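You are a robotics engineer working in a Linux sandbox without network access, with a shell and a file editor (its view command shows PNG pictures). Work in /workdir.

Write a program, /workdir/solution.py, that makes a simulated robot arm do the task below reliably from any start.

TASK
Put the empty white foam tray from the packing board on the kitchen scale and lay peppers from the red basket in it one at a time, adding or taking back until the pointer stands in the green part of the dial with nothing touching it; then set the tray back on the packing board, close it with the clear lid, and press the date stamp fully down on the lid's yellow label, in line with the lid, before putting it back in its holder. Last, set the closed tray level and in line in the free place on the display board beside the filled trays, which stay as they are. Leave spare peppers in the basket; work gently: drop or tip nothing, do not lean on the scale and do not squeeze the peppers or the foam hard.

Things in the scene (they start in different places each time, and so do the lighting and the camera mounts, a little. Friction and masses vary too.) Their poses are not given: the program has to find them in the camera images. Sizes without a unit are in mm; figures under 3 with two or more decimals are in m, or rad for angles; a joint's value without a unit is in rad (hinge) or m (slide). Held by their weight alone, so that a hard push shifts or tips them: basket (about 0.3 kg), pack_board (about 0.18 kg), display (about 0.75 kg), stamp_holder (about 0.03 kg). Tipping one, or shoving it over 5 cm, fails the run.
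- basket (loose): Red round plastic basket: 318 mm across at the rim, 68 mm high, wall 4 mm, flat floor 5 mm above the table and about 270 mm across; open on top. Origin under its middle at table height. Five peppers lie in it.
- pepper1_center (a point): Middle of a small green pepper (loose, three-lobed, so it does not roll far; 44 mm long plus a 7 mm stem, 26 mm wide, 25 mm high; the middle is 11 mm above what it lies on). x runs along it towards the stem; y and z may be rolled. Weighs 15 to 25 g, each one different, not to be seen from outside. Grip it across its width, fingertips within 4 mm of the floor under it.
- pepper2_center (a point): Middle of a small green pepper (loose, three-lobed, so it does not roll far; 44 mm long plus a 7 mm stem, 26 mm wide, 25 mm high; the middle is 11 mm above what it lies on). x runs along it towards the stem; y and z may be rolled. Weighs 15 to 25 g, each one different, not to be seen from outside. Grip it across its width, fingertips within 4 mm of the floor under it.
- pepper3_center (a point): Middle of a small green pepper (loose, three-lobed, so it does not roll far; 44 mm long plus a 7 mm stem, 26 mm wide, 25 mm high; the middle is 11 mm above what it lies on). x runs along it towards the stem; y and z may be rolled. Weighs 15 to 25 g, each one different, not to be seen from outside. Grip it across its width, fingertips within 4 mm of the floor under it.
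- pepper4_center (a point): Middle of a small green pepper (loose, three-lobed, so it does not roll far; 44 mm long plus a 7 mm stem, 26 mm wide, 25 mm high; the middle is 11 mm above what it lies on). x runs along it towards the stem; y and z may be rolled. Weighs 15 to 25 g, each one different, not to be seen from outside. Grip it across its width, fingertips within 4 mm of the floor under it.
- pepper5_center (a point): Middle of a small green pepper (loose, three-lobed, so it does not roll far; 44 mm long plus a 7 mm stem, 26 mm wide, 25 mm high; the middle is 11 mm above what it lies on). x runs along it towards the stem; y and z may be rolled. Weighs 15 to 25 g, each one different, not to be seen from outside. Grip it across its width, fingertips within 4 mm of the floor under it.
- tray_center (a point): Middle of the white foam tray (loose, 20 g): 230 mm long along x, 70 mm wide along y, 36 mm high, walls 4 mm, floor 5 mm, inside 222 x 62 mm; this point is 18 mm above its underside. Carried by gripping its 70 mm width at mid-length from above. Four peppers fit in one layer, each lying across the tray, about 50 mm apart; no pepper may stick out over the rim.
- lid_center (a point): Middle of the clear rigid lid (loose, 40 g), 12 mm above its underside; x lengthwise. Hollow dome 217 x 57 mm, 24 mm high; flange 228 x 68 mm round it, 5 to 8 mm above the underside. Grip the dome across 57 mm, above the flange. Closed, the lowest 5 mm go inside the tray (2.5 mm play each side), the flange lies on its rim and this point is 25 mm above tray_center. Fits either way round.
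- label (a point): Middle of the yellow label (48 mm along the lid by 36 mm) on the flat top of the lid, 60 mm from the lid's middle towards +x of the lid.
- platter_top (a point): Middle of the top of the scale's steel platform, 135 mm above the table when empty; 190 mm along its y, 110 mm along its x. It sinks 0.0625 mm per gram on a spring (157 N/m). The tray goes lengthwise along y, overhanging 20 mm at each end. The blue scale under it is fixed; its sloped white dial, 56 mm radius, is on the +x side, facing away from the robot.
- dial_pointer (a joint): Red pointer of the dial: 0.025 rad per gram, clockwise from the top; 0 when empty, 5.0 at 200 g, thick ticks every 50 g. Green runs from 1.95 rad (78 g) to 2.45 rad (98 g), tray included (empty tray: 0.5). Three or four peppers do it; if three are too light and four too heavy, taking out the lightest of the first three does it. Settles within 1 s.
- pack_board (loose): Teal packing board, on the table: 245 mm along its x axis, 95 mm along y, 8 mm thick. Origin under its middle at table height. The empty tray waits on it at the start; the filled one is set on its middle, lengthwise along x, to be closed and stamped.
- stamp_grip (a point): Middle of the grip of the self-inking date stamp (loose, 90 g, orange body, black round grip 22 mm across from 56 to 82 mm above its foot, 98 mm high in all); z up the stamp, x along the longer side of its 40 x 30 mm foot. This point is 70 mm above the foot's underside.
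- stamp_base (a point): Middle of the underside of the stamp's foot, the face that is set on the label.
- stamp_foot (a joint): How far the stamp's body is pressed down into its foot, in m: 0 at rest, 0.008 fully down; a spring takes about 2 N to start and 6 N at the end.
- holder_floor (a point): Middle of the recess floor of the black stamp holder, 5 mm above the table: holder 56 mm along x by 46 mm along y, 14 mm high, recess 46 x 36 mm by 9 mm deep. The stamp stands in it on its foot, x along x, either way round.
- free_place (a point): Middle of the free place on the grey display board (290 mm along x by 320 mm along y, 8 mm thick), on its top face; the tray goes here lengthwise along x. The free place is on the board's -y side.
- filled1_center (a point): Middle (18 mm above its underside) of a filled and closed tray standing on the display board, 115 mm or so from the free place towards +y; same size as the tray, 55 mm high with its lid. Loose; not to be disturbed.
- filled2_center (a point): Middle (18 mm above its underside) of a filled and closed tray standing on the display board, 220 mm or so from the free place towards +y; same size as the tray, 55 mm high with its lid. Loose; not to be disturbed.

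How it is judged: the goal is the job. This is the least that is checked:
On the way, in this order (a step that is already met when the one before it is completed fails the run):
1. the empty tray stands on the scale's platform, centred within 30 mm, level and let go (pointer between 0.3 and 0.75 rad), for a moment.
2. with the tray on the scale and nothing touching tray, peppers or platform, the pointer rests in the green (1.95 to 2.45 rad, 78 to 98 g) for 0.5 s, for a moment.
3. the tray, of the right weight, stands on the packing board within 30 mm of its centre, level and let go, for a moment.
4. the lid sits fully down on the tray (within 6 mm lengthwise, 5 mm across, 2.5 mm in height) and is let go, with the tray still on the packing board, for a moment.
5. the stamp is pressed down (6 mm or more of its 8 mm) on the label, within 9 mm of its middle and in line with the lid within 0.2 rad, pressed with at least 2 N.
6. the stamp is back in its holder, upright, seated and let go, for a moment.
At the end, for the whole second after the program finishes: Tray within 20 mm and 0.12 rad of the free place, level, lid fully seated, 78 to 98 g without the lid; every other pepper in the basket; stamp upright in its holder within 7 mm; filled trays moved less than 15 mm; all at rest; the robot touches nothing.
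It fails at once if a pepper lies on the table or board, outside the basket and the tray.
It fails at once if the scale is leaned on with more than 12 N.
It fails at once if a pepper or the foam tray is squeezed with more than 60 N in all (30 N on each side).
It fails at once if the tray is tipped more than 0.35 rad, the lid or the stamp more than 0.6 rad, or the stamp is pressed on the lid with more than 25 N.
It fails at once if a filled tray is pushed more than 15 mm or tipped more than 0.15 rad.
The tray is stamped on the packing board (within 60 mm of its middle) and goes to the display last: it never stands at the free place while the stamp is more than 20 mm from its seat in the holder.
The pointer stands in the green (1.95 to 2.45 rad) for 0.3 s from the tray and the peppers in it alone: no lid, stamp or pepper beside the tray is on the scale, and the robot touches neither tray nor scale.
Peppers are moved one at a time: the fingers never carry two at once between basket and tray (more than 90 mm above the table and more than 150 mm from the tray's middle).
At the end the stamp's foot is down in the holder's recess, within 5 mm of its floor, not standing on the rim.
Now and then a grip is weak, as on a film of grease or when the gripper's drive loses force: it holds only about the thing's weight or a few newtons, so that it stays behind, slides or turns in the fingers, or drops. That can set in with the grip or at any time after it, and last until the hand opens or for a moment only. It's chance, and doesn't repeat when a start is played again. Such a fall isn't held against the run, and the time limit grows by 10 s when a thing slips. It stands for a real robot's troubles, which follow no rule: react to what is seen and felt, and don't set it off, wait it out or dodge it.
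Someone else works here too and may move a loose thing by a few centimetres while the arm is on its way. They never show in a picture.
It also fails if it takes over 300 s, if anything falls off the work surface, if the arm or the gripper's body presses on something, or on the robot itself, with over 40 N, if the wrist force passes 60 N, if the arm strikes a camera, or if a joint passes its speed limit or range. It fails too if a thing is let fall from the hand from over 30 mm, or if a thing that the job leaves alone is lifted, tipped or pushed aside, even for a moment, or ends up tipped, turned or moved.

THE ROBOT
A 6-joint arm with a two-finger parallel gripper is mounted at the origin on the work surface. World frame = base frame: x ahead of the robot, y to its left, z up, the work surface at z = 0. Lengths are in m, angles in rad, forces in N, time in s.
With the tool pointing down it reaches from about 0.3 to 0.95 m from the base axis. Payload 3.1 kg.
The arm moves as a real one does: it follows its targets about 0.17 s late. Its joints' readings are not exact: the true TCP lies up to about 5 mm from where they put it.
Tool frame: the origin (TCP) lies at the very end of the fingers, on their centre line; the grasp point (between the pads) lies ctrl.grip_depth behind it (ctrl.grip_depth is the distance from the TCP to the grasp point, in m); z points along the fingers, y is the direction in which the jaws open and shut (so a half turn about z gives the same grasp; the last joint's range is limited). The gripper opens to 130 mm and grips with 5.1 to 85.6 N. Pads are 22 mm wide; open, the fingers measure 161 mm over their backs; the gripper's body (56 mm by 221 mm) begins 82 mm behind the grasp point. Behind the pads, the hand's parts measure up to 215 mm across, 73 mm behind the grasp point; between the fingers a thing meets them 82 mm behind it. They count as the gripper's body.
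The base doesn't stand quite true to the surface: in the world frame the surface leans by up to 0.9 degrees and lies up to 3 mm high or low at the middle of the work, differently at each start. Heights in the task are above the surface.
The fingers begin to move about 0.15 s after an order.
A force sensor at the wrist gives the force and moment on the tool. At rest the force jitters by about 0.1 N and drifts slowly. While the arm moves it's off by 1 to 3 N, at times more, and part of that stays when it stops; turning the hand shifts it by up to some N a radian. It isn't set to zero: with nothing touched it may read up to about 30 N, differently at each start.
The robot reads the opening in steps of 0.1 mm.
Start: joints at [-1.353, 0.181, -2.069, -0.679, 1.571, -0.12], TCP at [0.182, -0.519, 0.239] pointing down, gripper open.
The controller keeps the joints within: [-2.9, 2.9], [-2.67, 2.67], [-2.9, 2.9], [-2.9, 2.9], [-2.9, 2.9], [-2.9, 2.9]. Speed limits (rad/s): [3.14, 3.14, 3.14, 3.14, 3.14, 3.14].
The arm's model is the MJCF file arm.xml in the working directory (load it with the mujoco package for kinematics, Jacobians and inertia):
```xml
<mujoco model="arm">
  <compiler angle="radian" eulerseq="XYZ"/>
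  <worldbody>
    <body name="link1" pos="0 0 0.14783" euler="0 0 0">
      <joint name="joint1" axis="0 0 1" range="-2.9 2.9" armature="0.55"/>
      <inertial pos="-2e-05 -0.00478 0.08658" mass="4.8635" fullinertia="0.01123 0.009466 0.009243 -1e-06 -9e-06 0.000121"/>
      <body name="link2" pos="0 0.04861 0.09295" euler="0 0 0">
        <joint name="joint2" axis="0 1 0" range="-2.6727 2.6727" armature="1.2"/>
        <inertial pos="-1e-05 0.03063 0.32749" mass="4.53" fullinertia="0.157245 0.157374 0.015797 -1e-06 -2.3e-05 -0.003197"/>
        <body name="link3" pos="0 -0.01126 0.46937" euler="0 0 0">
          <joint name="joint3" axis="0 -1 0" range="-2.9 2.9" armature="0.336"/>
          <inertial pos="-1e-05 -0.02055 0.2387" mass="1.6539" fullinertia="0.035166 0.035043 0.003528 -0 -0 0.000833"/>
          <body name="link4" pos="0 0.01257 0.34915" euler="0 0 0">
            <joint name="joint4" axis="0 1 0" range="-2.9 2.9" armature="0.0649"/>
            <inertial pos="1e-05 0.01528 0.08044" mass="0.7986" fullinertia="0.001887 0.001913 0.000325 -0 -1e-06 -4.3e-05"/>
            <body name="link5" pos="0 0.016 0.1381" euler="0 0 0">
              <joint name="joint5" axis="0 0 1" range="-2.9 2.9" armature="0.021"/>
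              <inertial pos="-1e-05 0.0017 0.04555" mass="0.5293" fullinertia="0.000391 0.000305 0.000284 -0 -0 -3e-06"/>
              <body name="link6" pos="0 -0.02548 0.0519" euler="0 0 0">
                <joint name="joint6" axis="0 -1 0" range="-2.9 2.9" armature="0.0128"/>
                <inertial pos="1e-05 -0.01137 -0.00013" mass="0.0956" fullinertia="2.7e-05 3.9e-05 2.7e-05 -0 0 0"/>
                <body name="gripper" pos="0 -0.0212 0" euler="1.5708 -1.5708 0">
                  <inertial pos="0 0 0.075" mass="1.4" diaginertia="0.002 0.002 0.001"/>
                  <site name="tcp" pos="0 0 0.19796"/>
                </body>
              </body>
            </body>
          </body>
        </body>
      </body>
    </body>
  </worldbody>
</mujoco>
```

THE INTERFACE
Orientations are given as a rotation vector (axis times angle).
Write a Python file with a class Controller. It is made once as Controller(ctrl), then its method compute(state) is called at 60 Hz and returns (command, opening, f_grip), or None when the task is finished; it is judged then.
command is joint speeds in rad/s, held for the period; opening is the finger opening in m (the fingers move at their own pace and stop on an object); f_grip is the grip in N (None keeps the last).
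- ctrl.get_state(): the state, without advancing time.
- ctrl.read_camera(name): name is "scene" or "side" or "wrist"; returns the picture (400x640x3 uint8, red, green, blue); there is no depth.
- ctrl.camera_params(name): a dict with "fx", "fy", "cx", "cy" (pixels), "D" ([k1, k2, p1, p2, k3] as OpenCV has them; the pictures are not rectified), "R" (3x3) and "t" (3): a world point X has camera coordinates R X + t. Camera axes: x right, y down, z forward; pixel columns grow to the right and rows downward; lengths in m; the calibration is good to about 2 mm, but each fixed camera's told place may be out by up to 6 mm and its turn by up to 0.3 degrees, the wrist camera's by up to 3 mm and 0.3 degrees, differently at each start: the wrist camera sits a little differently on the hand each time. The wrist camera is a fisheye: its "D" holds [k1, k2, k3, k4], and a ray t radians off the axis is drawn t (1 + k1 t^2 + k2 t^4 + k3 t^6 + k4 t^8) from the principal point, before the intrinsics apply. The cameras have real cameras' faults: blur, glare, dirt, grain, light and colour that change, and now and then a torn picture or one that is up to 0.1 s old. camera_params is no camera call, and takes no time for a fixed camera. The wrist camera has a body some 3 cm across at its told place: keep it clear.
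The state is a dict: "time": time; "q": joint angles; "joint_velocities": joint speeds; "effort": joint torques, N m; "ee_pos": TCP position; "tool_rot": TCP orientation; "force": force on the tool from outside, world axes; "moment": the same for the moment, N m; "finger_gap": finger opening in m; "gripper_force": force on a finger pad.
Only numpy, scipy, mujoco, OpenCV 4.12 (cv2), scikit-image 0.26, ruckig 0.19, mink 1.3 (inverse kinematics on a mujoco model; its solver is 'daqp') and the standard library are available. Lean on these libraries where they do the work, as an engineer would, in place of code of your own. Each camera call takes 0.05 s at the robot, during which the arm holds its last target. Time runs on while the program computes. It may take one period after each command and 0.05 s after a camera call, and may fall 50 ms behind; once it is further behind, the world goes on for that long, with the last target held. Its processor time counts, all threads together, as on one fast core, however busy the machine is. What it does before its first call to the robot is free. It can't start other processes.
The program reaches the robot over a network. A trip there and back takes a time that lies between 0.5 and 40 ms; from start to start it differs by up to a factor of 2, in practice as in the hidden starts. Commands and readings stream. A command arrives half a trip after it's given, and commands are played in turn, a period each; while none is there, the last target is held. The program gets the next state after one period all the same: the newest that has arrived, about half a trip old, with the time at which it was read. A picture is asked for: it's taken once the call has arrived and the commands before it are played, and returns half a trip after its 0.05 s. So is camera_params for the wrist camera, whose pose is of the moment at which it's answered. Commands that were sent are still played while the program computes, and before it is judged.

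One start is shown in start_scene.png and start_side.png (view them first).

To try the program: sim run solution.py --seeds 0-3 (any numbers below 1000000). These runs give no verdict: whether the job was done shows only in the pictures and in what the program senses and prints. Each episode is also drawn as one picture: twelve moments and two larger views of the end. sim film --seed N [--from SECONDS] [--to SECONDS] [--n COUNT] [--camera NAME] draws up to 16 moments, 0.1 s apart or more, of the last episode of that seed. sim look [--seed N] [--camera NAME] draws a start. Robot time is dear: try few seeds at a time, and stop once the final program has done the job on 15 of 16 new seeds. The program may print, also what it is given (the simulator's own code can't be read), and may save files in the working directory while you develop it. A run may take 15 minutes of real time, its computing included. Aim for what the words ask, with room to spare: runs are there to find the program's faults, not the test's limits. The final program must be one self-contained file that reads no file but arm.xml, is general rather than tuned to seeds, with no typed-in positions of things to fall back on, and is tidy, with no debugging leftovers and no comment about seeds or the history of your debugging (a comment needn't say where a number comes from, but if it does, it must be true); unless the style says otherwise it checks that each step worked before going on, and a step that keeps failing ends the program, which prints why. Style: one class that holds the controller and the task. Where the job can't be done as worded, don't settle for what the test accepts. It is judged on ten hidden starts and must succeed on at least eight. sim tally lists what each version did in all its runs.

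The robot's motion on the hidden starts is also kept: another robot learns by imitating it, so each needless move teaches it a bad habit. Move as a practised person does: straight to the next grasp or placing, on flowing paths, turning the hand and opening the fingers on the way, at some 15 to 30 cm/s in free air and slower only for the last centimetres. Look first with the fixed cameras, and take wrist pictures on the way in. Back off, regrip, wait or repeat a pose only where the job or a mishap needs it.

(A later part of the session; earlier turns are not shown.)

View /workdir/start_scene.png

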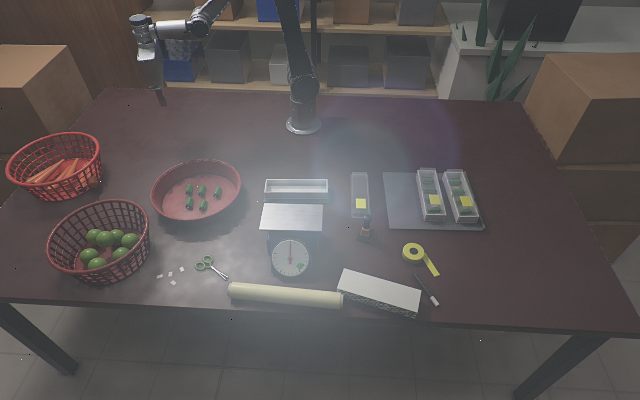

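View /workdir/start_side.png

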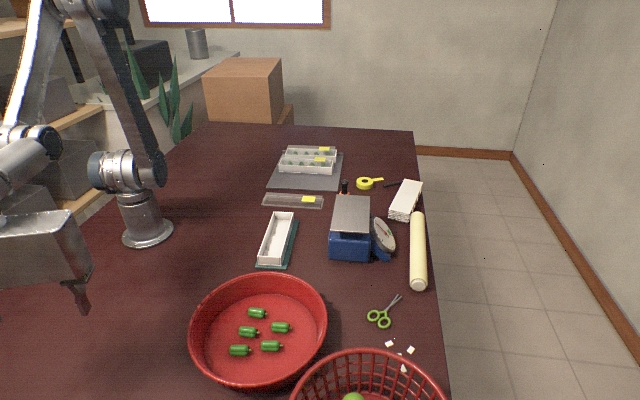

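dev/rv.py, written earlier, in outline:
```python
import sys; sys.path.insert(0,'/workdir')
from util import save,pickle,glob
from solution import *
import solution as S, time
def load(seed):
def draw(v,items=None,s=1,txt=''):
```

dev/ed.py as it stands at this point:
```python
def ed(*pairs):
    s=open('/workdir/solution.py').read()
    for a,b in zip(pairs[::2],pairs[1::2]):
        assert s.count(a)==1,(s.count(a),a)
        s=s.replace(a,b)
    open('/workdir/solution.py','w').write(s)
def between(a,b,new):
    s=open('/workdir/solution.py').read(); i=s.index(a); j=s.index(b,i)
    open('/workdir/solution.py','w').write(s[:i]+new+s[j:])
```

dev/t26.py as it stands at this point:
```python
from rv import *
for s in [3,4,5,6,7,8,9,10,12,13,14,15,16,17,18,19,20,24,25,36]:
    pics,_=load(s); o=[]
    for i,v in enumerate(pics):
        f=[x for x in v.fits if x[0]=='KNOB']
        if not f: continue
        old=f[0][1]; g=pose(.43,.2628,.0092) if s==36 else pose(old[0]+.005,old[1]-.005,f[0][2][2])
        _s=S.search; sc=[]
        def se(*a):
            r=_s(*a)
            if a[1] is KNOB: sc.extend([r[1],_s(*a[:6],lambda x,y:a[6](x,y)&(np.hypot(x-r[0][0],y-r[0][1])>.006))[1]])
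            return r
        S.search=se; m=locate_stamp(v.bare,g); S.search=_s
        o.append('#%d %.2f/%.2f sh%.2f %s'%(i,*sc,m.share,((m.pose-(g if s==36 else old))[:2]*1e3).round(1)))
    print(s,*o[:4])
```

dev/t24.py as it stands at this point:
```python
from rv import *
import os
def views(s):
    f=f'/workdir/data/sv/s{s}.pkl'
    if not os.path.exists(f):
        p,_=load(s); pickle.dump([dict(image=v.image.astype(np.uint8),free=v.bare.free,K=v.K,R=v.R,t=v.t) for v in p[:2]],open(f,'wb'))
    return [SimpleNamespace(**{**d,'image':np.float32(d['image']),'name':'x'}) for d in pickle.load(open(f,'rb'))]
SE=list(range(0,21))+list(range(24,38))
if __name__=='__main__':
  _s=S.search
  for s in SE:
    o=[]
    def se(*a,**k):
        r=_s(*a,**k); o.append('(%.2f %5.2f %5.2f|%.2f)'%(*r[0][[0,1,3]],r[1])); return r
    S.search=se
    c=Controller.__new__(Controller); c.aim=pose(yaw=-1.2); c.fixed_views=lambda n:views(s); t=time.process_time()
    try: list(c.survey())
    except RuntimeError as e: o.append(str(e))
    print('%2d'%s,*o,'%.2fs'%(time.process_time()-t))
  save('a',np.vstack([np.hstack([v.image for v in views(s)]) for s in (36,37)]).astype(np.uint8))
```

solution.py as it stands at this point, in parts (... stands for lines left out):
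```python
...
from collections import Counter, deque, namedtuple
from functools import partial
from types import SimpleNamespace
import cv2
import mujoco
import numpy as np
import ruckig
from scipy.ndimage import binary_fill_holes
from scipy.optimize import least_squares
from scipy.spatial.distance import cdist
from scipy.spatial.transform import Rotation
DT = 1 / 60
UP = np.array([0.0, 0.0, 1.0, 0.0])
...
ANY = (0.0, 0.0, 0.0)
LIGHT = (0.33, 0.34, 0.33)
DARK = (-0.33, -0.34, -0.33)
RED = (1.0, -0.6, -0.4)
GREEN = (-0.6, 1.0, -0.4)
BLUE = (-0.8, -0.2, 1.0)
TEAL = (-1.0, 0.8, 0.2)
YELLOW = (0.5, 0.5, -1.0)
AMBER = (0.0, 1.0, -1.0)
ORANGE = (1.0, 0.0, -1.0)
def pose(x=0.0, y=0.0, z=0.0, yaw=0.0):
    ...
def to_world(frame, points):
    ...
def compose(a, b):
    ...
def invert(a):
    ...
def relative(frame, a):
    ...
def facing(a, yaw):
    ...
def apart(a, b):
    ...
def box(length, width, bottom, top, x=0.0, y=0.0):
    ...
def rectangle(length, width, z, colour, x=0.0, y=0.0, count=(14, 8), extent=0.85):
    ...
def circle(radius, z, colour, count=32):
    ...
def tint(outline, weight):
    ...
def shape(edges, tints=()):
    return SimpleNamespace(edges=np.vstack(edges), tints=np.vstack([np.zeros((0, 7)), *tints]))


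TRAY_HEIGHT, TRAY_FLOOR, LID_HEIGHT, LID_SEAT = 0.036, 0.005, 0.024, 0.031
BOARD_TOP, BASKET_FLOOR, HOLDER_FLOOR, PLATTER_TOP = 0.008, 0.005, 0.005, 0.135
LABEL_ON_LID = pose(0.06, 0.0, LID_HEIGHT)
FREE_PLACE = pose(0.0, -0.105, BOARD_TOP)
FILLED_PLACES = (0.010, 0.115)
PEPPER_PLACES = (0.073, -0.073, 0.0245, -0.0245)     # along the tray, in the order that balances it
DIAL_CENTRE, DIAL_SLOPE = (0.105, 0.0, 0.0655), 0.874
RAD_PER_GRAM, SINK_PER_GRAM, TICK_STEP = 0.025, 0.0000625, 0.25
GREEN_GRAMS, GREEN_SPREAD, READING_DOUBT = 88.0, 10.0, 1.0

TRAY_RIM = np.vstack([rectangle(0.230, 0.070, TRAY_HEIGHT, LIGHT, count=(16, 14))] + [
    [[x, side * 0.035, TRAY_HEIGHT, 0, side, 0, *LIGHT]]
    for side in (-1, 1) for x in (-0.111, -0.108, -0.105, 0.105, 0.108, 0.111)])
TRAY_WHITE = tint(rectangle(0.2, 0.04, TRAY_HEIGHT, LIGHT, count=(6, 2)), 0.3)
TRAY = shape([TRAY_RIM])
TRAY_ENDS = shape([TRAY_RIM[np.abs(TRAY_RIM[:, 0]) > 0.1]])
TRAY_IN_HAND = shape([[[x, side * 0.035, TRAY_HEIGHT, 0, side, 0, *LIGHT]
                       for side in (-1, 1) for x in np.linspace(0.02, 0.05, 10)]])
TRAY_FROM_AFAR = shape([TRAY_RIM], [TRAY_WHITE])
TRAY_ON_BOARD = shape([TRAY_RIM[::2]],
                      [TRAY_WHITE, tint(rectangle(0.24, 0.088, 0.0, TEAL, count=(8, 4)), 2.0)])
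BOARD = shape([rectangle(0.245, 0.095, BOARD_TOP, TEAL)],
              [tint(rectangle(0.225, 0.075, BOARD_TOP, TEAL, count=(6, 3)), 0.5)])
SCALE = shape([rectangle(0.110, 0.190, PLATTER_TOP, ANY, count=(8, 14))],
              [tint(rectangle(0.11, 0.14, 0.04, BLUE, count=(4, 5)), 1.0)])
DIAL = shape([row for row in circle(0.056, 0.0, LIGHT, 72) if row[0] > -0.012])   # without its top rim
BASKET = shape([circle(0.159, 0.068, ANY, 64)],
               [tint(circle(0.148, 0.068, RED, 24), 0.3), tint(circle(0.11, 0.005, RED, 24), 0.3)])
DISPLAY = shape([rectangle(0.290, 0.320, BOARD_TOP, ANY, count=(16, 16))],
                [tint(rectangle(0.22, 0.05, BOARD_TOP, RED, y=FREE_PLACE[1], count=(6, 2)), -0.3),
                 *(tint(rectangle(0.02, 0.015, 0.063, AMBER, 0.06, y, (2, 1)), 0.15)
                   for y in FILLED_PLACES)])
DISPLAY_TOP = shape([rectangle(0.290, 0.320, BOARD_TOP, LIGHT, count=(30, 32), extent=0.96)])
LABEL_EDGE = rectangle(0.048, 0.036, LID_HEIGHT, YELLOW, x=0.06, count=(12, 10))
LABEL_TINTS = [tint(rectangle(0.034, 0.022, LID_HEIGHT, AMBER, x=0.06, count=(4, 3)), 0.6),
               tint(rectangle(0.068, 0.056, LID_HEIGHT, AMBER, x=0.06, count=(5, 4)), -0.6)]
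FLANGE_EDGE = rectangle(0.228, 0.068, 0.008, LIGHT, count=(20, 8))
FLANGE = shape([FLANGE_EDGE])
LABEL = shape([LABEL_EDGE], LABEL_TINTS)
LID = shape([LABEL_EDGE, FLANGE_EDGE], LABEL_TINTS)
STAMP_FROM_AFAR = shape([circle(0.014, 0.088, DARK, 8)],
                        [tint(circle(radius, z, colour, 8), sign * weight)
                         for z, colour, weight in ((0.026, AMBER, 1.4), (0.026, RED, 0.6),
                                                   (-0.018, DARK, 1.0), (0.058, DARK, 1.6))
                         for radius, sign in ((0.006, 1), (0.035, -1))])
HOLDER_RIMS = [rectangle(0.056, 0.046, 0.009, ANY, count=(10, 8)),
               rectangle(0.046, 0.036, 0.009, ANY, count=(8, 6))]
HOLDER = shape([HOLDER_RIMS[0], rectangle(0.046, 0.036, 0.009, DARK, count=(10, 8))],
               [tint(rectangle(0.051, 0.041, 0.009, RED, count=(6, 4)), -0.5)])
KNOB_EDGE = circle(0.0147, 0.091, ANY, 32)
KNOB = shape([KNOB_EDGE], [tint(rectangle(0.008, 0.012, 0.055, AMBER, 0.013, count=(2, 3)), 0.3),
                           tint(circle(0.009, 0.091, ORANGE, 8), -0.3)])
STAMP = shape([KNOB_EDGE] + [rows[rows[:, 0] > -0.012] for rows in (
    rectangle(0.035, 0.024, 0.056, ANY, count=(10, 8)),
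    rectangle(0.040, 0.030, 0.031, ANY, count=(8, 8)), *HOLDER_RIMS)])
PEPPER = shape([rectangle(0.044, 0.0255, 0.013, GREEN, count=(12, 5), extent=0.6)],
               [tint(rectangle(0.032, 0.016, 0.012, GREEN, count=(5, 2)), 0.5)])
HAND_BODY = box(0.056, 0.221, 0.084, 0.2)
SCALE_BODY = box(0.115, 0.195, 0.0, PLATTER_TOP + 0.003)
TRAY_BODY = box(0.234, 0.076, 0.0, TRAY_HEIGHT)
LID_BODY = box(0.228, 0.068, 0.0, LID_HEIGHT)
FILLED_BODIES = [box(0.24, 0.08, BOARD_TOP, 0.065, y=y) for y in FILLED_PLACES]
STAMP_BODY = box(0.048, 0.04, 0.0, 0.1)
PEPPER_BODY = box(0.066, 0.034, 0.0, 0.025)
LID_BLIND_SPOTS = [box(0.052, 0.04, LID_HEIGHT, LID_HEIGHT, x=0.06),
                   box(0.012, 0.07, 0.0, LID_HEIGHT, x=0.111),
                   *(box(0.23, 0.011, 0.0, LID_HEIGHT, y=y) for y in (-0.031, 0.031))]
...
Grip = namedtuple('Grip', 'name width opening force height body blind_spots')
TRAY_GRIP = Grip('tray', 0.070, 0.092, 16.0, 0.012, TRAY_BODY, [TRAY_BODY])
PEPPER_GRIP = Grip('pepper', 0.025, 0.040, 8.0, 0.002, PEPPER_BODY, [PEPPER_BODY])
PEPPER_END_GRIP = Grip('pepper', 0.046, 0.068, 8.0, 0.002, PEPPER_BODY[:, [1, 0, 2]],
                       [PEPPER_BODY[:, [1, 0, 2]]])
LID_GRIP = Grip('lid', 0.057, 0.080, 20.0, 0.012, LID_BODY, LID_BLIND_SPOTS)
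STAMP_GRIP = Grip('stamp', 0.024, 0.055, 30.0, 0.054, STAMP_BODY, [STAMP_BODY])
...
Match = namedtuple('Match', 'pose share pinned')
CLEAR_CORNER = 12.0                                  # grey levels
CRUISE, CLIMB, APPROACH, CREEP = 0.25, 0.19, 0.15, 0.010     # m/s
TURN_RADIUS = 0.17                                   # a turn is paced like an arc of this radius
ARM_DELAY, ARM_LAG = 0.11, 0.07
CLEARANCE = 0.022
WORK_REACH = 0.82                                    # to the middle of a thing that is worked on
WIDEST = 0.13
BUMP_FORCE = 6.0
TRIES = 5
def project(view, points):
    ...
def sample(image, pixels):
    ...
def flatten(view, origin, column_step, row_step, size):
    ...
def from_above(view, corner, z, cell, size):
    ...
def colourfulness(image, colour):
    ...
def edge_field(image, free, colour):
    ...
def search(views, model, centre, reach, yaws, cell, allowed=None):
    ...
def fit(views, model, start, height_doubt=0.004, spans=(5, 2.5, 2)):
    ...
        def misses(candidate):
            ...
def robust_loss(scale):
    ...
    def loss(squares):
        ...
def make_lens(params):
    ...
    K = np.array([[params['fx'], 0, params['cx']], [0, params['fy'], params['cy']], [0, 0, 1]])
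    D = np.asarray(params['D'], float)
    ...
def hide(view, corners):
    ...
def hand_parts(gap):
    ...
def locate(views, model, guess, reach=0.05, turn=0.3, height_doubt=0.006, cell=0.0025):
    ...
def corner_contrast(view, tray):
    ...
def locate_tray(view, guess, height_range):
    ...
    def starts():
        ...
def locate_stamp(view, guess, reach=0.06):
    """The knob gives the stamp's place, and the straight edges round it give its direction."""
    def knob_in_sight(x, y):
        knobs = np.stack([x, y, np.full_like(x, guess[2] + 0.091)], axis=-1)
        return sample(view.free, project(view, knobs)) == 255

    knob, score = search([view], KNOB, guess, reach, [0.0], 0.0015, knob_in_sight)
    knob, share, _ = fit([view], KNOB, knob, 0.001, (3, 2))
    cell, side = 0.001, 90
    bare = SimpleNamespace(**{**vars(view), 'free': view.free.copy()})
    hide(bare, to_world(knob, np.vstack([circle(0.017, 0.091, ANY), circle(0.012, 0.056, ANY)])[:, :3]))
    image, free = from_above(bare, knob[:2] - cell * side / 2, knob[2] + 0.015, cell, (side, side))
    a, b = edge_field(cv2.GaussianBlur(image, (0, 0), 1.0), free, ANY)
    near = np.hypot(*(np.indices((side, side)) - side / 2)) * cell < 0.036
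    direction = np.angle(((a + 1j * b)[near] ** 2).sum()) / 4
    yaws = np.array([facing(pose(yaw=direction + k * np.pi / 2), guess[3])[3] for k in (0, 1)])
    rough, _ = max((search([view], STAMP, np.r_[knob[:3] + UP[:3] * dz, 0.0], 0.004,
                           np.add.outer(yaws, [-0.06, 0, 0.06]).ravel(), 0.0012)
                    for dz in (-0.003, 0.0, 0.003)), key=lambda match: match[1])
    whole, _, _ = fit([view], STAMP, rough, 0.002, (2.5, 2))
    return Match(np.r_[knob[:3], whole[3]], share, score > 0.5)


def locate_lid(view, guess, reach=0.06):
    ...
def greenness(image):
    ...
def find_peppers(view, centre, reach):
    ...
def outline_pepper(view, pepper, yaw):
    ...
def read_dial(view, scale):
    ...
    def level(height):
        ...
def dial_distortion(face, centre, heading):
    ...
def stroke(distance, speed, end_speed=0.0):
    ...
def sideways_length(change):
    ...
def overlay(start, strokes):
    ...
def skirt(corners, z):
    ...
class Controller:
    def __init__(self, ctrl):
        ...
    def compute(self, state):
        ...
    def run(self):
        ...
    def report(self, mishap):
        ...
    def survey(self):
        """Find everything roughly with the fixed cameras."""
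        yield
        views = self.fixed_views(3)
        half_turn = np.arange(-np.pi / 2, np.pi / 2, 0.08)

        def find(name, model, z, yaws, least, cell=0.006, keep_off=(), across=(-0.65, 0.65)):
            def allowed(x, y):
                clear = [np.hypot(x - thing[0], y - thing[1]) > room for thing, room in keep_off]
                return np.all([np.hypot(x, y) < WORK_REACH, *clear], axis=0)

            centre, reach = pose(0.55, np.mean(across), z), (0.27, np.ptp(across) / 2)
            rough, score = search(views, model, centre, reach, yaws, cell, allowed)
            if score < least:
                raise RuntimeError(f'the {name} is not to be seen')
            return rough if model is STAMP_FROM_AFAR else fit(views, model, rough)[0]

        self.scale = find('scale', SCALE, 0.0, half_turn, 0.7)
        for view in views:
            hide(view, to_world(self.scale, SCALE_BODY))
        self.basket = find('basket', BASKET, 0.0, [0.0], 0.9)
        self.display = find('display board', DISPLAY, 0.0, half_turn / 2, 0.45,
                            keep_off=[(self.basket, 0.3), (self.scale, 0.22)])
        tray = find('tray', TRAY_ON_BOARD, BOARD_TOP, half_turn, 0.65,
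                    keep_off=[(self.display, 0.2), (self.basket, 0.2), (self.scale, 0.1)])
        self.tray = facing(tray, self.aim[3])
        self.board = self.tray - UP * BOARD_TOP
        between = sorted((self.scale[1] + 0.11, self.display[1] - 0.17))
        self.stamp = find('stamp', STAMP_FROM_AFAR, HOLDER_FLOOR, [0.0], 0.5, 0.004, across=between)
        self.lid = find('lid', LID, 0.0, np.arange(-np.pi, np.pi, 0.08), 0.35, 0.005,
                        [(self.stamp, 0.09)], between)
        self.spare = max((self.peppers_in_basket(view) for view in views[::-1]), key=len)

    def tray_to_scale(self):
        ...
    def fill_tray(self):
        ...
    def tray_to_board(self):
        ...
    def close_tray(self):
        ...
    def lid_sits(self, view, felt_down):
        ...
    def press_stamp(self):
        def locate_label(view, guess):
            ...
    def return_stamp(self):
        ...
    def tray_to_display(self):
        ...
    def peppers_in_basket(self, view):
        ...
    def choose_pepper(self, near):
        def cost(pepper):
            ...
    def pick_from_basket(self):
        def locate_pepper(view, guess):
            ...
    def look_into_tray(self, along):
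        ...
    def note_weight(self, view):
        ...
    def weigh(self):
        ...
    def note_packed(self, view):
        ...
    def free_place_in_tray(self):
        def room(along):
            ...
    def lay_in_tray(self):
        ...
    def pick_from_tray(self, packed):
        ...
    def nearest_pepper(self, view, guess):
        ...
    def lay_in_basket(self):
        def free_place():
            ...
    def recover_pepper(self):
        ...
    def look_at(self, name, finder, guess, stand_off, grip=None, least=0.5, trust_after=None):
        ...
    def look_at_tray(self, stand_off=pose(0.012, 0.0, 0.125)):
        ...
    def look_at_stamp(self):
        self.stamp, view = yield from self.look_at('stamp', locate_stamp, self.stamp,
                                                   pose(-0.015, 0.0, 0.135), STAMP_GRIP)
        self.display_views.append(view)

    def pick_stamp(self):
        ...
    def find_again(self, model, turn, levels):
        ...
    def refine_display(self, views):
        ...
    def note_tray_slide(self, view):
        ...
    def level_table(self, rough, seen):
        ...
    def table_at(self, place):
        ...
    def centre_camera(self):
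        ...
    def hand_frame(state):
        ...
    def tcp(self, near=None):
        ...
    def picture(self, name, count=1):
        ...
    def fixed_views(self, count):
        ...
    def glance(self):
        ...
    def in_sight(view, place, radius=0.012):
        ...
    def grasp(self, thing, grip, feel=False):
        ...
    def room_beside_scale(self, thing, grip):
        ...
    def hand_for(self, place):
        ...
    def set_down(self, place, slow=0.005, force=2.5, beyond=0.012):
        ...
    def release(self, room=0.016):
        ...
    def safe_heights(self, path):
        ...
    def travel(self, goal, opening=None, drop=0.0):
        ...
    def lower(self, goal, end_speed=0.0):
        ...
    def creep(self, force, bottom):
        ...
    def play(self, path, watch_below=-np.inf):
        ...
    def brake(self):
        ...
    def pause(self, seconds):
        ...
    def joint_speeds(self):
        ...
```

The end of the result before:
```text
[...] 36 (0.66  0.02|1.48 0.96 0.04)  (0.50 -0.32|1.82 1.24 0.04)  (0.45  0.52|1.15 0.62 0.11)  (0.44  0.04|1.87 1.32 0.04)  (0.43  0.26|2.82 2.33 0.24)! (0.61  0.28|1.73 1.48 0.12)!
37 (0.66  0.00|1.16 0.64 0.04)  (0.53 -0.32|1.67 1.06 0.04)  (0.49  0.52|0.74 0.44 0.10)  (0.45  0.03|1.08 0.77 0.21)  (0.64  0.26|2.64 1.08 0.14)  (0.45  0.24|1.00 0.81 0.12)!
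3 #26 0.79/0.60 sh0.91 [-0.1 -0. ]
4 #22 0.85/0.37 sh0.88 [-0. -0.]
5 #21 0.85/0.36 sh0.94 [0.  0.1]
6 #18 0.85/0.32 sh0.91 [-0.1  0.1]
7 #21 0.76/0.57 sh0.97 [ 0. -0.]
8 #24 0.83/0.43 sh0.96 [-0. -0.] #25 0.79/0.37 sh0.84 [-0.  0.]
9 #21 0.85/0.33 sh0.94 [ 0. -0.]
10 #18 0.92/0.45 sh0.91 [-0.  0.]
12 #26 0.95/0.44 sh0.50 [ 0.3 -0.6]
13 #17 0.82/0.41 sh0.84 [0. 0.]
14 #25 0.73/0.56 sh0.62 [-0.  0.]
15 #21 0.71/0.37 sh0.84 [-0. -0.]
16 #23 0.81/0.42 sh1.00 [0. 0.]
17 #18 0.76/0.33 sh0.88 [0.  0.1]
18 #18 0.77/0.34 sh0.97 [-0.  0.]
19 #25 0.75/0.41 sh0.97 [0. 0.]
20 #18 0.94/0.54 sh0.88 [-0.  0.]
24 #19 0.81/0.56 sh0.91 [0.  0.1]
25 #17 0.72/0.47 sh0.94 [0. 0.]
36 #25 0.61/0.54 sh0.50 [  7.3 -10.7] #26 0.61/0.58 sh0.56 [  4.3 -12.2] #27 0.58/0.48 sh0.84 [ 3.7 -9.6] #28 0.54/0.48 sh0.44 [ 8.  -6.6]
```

```bash
cd /workdir/dev; cat > t27.py <<'E'
from rv import *
o=[]
for s,idx in ((36,(25,26,27,29)),(12,(26,)),(14,(25,)),(16,(23,)),(3,(26,))):
    pics,_=load(s)
    for i in idx:
        v=pics[i]; f=[x for x in v.fits if x[0]=='KNOB']; old=f[0][1]
        g=pose(.43,.2628,.0092) if s==36 else pose(old[0]+.005,old[1]-.005,f[0][2][2])
        m=locate_stamp(v.bare,g); P=project(v,to_world(m.pose,KNOB_EDGE[:,:3])); c=P.mean(0).astype(int)-[45,55]
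        im=cv2.resize((v.image[c[1]:c[1]+95,c[0]:c[0]+90]*1.6).clip(0,255).astype(np.uint8),None,fx=5,fy=5,interpolation=cv2.INTER_CUBIC)
        for u in P: cv2.circle(im,tuple(((u-c+.5)*5).astype(int).tolist()),1,(0,255,255),-1)
        cv2.putText(im,'%d %.2f'%(s,m.share),(5,20),0,.7,(255,255,0),2); o.append(im)
sheet(o)
E
python t27.py; grep -E "creep|held|GRASP stamp|HOLDER" ../data/e36.txt | tail -9
```

View /workdir/pics/a.png

```text
 81.06 GRASP stamp [0.4337 0.2532 0.0091 0.0766]
 83.20  held [ 0.0014  0.     -0.0536 -0.    ] gap 0.0219 F 28.0 err [-1.4154 -0.2994 -0.3914  1.5186] z 0.0091
 88.16  creep (8.5, np.float64(0.10194211814878917)) True went 17.1 err [ 0.4493  0.7184 -0.4957  1.0864]
 90.51   search HOLDER [0.4337 0.253  0.0091 0.0781] -> [0.4337 0.2543 0.0091 0.0281] 0.64
 90.51   fit HOLDER pic 42 [0.4343 0.2537 0.009  0.0625] 0.75 [15. 24.]
 90.51   fit HOLDER pic 42 [0.4343 0.2537 0.009  0.0623] 0.77 [15. 25.]
 93.06  creep (2.5, np.float64(0.05072618249377239)) True went 12.2 err [ 0.4705 -0.1266 -0.5697 -0.2786]
 97.07  held [ 0.001   0.     -0.0118 -0.    ] gap 0.0699 F 16.0 err [-0.2017  1.0156 -0.2459  1.0577] z 0.0128
100.87  creep (2.5, np.float64(0.01190516970946814)) True went 7.2 err [ 0.6072 -0.1156 -0.6396 -1.1305]
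```

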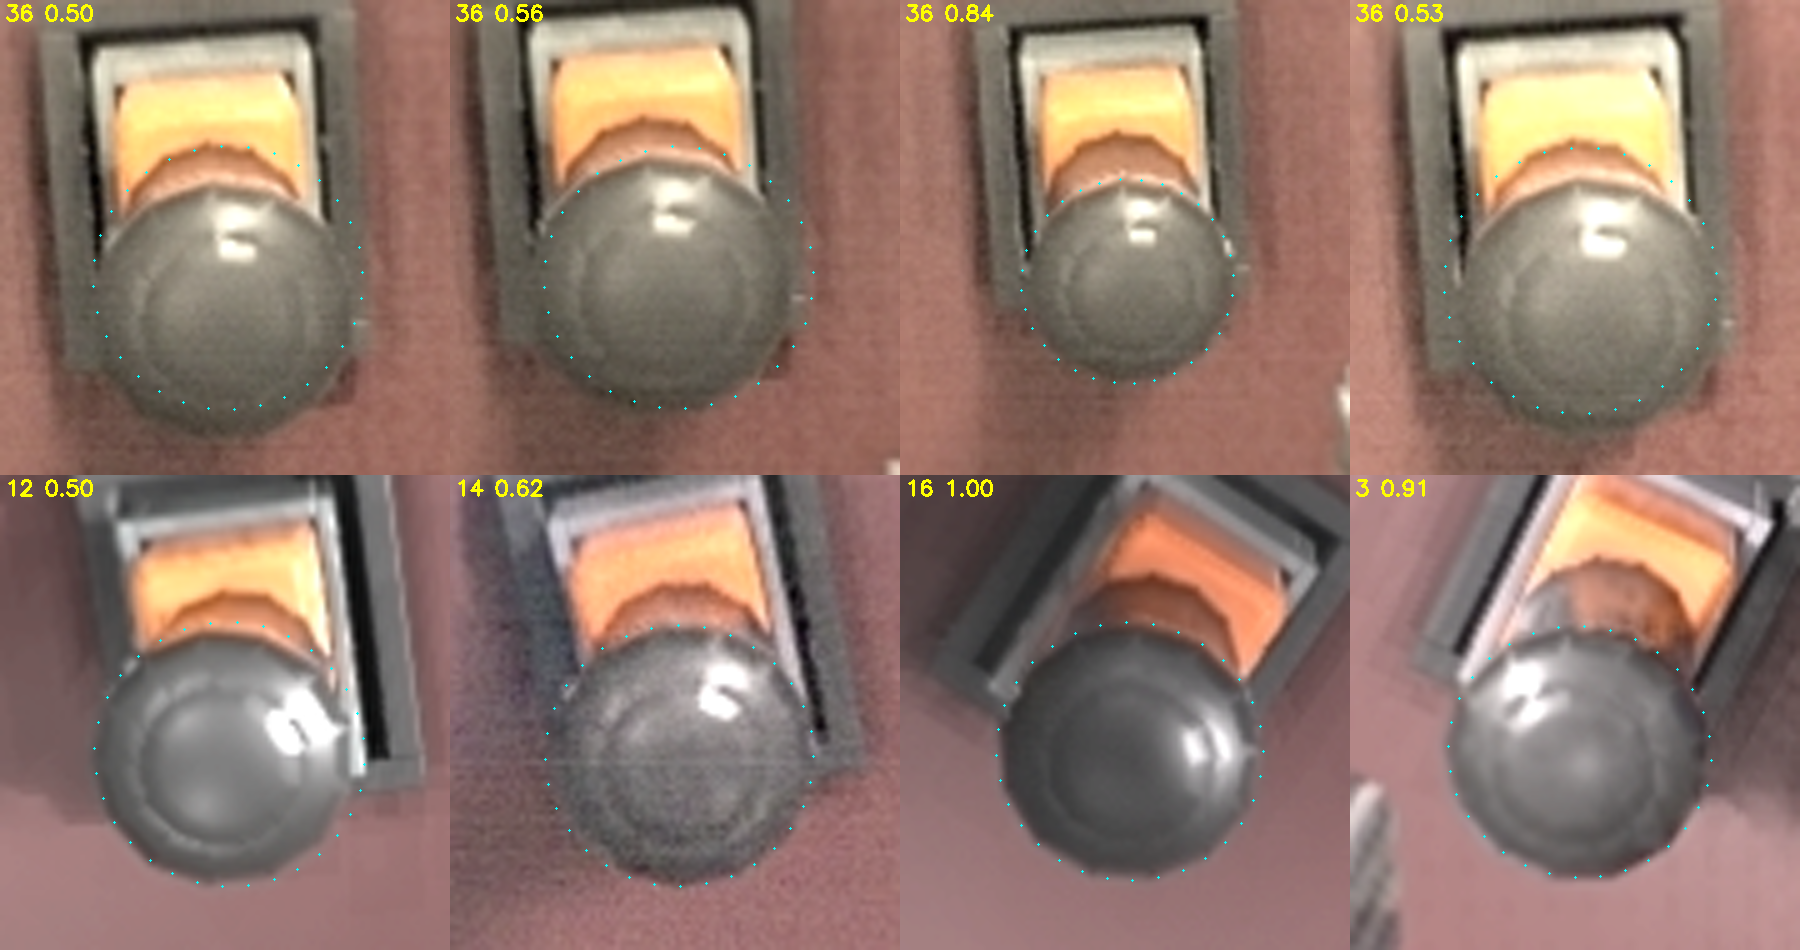

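```bash
cd /workdir/dev; cat > e38.py <<'E'
from ed import *
ed("circle(0.0147, 0.091, ANY, 32)","circle(0.0141, 0.091, ANY, 32)")
ed("tint(circle(0.009, 0.091, ORANGE, 8), -0.3)","tint(circle(0.0125, 0.091, ORANGE, 16), -0.4)")
ed("""            if score < least:
                raise RuntimeError(f'the {name} is not to be seen')
            return rough if""","""            if score < least:
                raise RuntimeError(f'the {name} is not to be seen')
            scores.append(score)
            return rough if""")
ed("""        half_turn = np.arange(-np.pi / 2, np.pi / 2, 0.08)
""","""        half_turn, full_turn = (np.arange(-turn / 2, turn / 2, 0.08) for turn in (np.pi, 2 * np.pi))
        scores = []
""")
ed("""        self.stamp = find('stamp', STAMP_FROM_AFAR, HOLDER_FLOOR, [0.0], 0.5, 0.004, across=between)
        self.lid = find('lid', LID, 0.0, np.arange(-np.pi, np.pi, 0.08), 0.35, 0.005,
                        [(self.stamp, 0.09)], between)
""","""        find_lid = partial(find, 'lid', LID, 0.0, full_turn, 0.3, 0.005, across=between)
        find_stamp = partial(find, 'stamp', STAMP_FROM_AFAR, HOLDER_FLOOR, [0.0], 0.4, 0.004,
                             across=between)
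        self.stamp, self.lid = find_stamp(), find_lid()
        label = compose(self.lid, LABEL_ON_LID)
        if apart(self.stamp, label) < 0.06:
            # Both have claimed the same patch of colour; the one with the better second choice yields.
            stamp, lid = find_stamp([(label, 0.06)]), find_lid([(self.stamp, 0.09)])
            stamp_kept, lid_kept = np.divide(scores[-2:], scores[-4:-2])
            if lid_kept > max(stamp_kept, 0.7):
                self.lid = lid
            else:
                self.stamp = stamp
""")
E
python e38.py; python t26.py; cat > t28.py <<'E'
from t24 import *
for s in SE:
    c=Controller.__new__(Controller); c.aim=pose(yaw=-1.2); c.fixed_views=lambda n:views(s); list(c.survey())
    print('%2d'%s,*['(%.2f %5.2f %5.2f)'%tuple(p[[0,1,3]]) for p in (c.basket,c.display,c.tray,c.lid,c.stamp)],len(c.spare))
E
python t28.py
```

```text
3 #26 0.76/0.49 sh0.59 [-0.5  0. ]
4 #22 0.82/0.28 sh0.94 [ 0.1 -0.1]
5 #21 0.77/0.32 sh0.91 [ 0.2 -0. ]
6 #18 0.87/0.33 sh0.91 [0.1 0.1]
7 #21 0.83/0.63 sh0.81 [0.1 0.2]
8 #24 0.80/0.30 sh0.76 [ 0.3 -0.2] #25 0.78/0.35 sh0.84 [0.1 0.1]
9 #21 0.82/0.29 sh0.72 [-0.2  0.1]
10 #18 0.86/0.37 sh0.84 [ 0.2 -0.1]
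12 #26 0.82/0.42 sh0.91 [0.1 0.1]
13 #17 0.79/0.35 sh0.72 [ 0.1 -0. ]
14 #25 0.67/0.39 sh0.50 [-0.6  0.9]
15 #21 0.78/0.37 sh0.75 [0. 0.]
16 #23 0.83/0.34 sh0.97 [0.1 0. ]
17 #18 0.67/0.29 sh0.94 [ 0. -0.]
18 #18 0.71/0.30 sh0.88 [ 0.2 -0.1]
19 #25 0.81/0.35 sh0.94 [-0.  0.]
20 #18 1.00/0.32 sh0.94 [ 0.  -0.1]
24 #19 0.77/0.39 sh0.81 [ 0.1 -0.1]
25 #17 0.67/0.37 sh0.88 [ 0.1 -0.2]
36 #25 0.52/0.42 sh0.38 [  4.4 -12.1] #26 0.52/0.40 sh0.66 [  3.7 -10.5] #27 0.56/0.45 sh0.75 [ 3.8 -9.9] #28 0.40/0.36 sh0.53 [11.2 -5.3]
 0 (0.53 -0.34  0.18) (0.46  0.51  0.03) (0.45  0.01 -1.48) (0.44  0.25 -0.05) (0.61  0.26  0.00) 5
 1 (0.52 -0.30  0.08) (0.47  0.51  0.02) (0.45 -0.00 -1.50) (0.63  0.26  0.08) (0.44  0.23  0.00) 5
 2 (0.51 -0.33 -0.09) (0.44  0.51  0.03) (0.45  0.04 -1.46) (0.45  0.26  0.02) (0.63  0.27  0.00) 5
 3 (0.50 -0.34  0.15) (0.47  0.51 -0.03) (0.45  0.03 -1.60) (0.46  0.26  0.08) (0.62  0.27  0.00) 5
 4 (0.54 -0.33  0.15) (0.47  0.52  0.03) (0.44  0.02 -1.51) (0.61  0.27  0.07) (0.43  0.24  0.00) 5
 5 (0.54 -0.31 -0.11) (0.44  0.50 -0.04) (0.44  0.01 -1.70) (0.44  0.25 -0.07) (0.62  0.27  0.00) 5
 6 (0.53 -0.33 -0.12) (0.43  0.52  0.06) (0.45  0.01 -1.49) (0.45  0.24 -0.00) (0.64  0.25  0.00) 5
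 7 (0.53 -0.30  0.09) (0.45  0.52 -0.01) (0.45  0.01 -1.73) (0.44  0.24  0.09) (0.62  0.28  0.00) 5
 8 (0.51 -0.30  0.11) (0.45  0.51 -0.00) (0.45 -0.01 -1.60) (0.62  0.26  0.12) (0.43  0.28  0.00) 5
 9 (0.54 -0.33 -0.14) (0.43  0.52 -0.03) (0.45  0.02 -1.40) (0.63  0.26  0.03) (0.42  0.25  0.00) 5
10 (0.54 -0.33  0.14) (0.44  0.52 -0.03) (0.45  0.01 -1.60) (0.62  0.26  0.06) (0.43  0.27  0.00) 5
11 (0.50 -0.33 -0.17) (0.43  0.50 -0.00) (0.46  0.00 -1.53) (0.62  0.26 -0.07) (0.45  0.24  0.00) 5
12 (0.50 -0.30  0.02) (0.47  0.51  0.05) (0.45  0.03 -1.73) (0.64  0.28 -0.08) (0.43  0.25  0.00) 5
13 (0.54 -0.30 -0.10) (0.45  0.52  0.04) (0.44  0.02 -1.64) (0.62  0.25  0.05) (0.45  0.27  0.00) 5
14 (0.54 -0.33  0.02) (0.46  0.52  0.04) (0.45  0.04 -1.40) (0.44  0.24 -0.08) (0.63  0.28  0.00) 5
15 (0.53 -0.30  0.04) (0.47  0.51  0.04) (0.46 -0.01 -1.69) (0.43  0.26  0.09) (0.62  0.27  0.00) 5
16 (0.52 -0.32  0.00) (0.45  0.51  0.03) (0.44  0.03 -1.42) (0.45  0.27 -0.11) (0.63  0.27  0.00) 5
17 (0.54 -0.34 -0.09) (0.45  0.52  0.04) (0.44  0.04 -1.68) (0.44  0.25  0.02) (0.62  0.28  0.00) 5
18 (0.52 -0.31  0.15) (0.44  0.51 -0.04) (0.44  0.04 -1.56) (0.42  0.27 -0.12) (0.62  0.27  0.00) 5
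19 (0.52 -0.30 -0.06) (0.43  0.51 -0.04) (0.45 -0.00 -1.42) (0.62  0.27  0.08) (0.45  0.25  0.00) 5
20 (0.51 -0.33 -0.13) (0.43  0.52 -0.01) (0.44  0.00 -1.48) (0.62  0.26  0.08) (0.43  0.25  0.00) 5
24 (0.51 -0.33 -0.11) (0.47  0.51 -0.04) (0.45  0.02 -1.53) (0.43  0.27 -0.06) (0.61  0.27  0.00) 5
25 (0.51 -0.35 -0.11) (0.44  0.51 -0.05) (0.46  0.02 -1.51) (0.63  0.27  0.02) (0.43  0.28  0.00) 5
26 (0.52 -0.33 -0.13) (0.46  0.51  0.02) (0.45  0.00 -1.50) (0.63  0.27 -0.10) (0.44  0.25  0.00) 5
27 (0.53 -0.33  0.07) (0.48  0.52 -0.04) (0.46  0.04 -1.49) (0.62  0.26 -0.02) (0.44  0.24  0.00) 5
28 (0.54 -0.30  0.00) (0.47  0.51  0.06) (0.45 -0.00 -1.57) (0.44  0.24  0.03) (0.62  0.27  0.00) 5
29 (0.50 -0.32 -0.15) (0.48  0.50 -0.05) (0.44  0.02 -1.71) (0.42  0.27  0.05) (0.62  0.28  0.00) 5
30 (0.51 -0.33 -0.05) (0.44  0.52  0.05) (0.45  0.01 -1.70) (0.63  0.28  0.10) (0.46  0.24  0.00) 5
31 (0.54 -0.35  0.17) (0.46  0.51 -0.02) (0.44  0.02 -1.64) (0.43  0.26 -0.02) (0.61  0.25  0.00) 5
32 (0.50 -0.32 -0.11) (0.46  0.52  0.06) (0.45  0.04 -1.51) (0.63  0.26 -0.09) (0.45  0.26  0.00) 5
33 (0.52 -0.32 -0.13) (0.46  0.51 -0.03) (0.45  0.01 -1.51) (0.44  0.27 -0.08) (0.64  0.27  0.00) 5
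34 (0.50 -0.31 -0.12) (0.44  0.52  0.05) (0.45  0.02 -1.62) (0.46  0.23  0.11) (0.63  0.26  0.00) 5
35 (0.51 -0.33  0.16) (0.45  0.51 -0.02) (0.45 -0.01 -1.61) (0.42  0.23  0.08) (0.61  0.27  0.00) 5
36 (0.50 -0.32 -0.01) (0.45  0.52 -0.02) (0.44  0.03 -1.44) (0.62  0.28 -0.09) (0.43  0.26  0.00) 5
37 (0.53 -0.31  0.11) (0.48  0.52  0.04) (0.45  0.03 -1.64) (0.44  0.24 -0.03) (0.64  0.26  0.00) 5
```

```bash
cd /workdir/dev; python - <<'E'
from ed import *
ed("circle(0.0141, 0.091, ANY, 32)","circle(0.0144, 0.091, ANY, 32)")
ed("share, score > 0.5)","share, score > 0.42)")
ed("pose(-0.015, 0.0, 0.135), STAMP_GRIP)","pose(-0.015, 0.0, 0.135), STAMP_GRIP, 0.4)")
E
python t26.py
```

```text
3 #26 0.73/0.52 sh0.75 [0.  0.1]
4 #22 0.82/0.31 sh0.91 [-0. -0.]
5 #21 0.79/0.30 sh0.94 [0. 0.]
6 #18 0.87/0.33 sh0.88 [-0.   0.1]
7 #21 0.81/0.48 sh0.97 [0. 0.]
8 #24 0.80/0.30 sh0.84 [0. 0.] #25 0.78/0.33 sh0.91 [ 0. -0.]
9 #21 0.84/0.28 sh0.97 [ 0. -0.]
10 #18 0.88/0.37 sh0.97 [-0.  0.]
12 #26 0.83/0.40 sh0.84 [0.  0.2]
13 #17 0.78/0.36 sh0.81 [-0.   0.1]
14 #25 0.65/0.40 sh0.59 [-0.2  0.3]
15 #21 0.76/0.36 sh0.88 [ 0. -0.]
16 #23 0.81/0.32 sh0.97 [-0.  -0.1]
17 #18 0.68/0.29 sh0.88 [0.1 0.1]
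18 #18 0.74/0.30 sh0.94 [-0. -0.]
19 #25 0.77/0.35 sh0.94 [0. 0.]
20 #18 0.99/0.34 sh0.97 [-0.  -0.1]
24 #19 0.75/0.41 sh0.91 [0. 0.]
25 #17 0.66/0.37 sh0.97 [ 0. -0.]
36 #25 0.52/0.41 sh0.66 [  4.2 -12. ] #26 0.52/0.39 sh0.53 [  4.4 -12.2] #27 0.52/0.43 sh0.88 [ 3.7 -9.9] #28 0.39/0.38 sh0.53 [11.2 -5.4]
```

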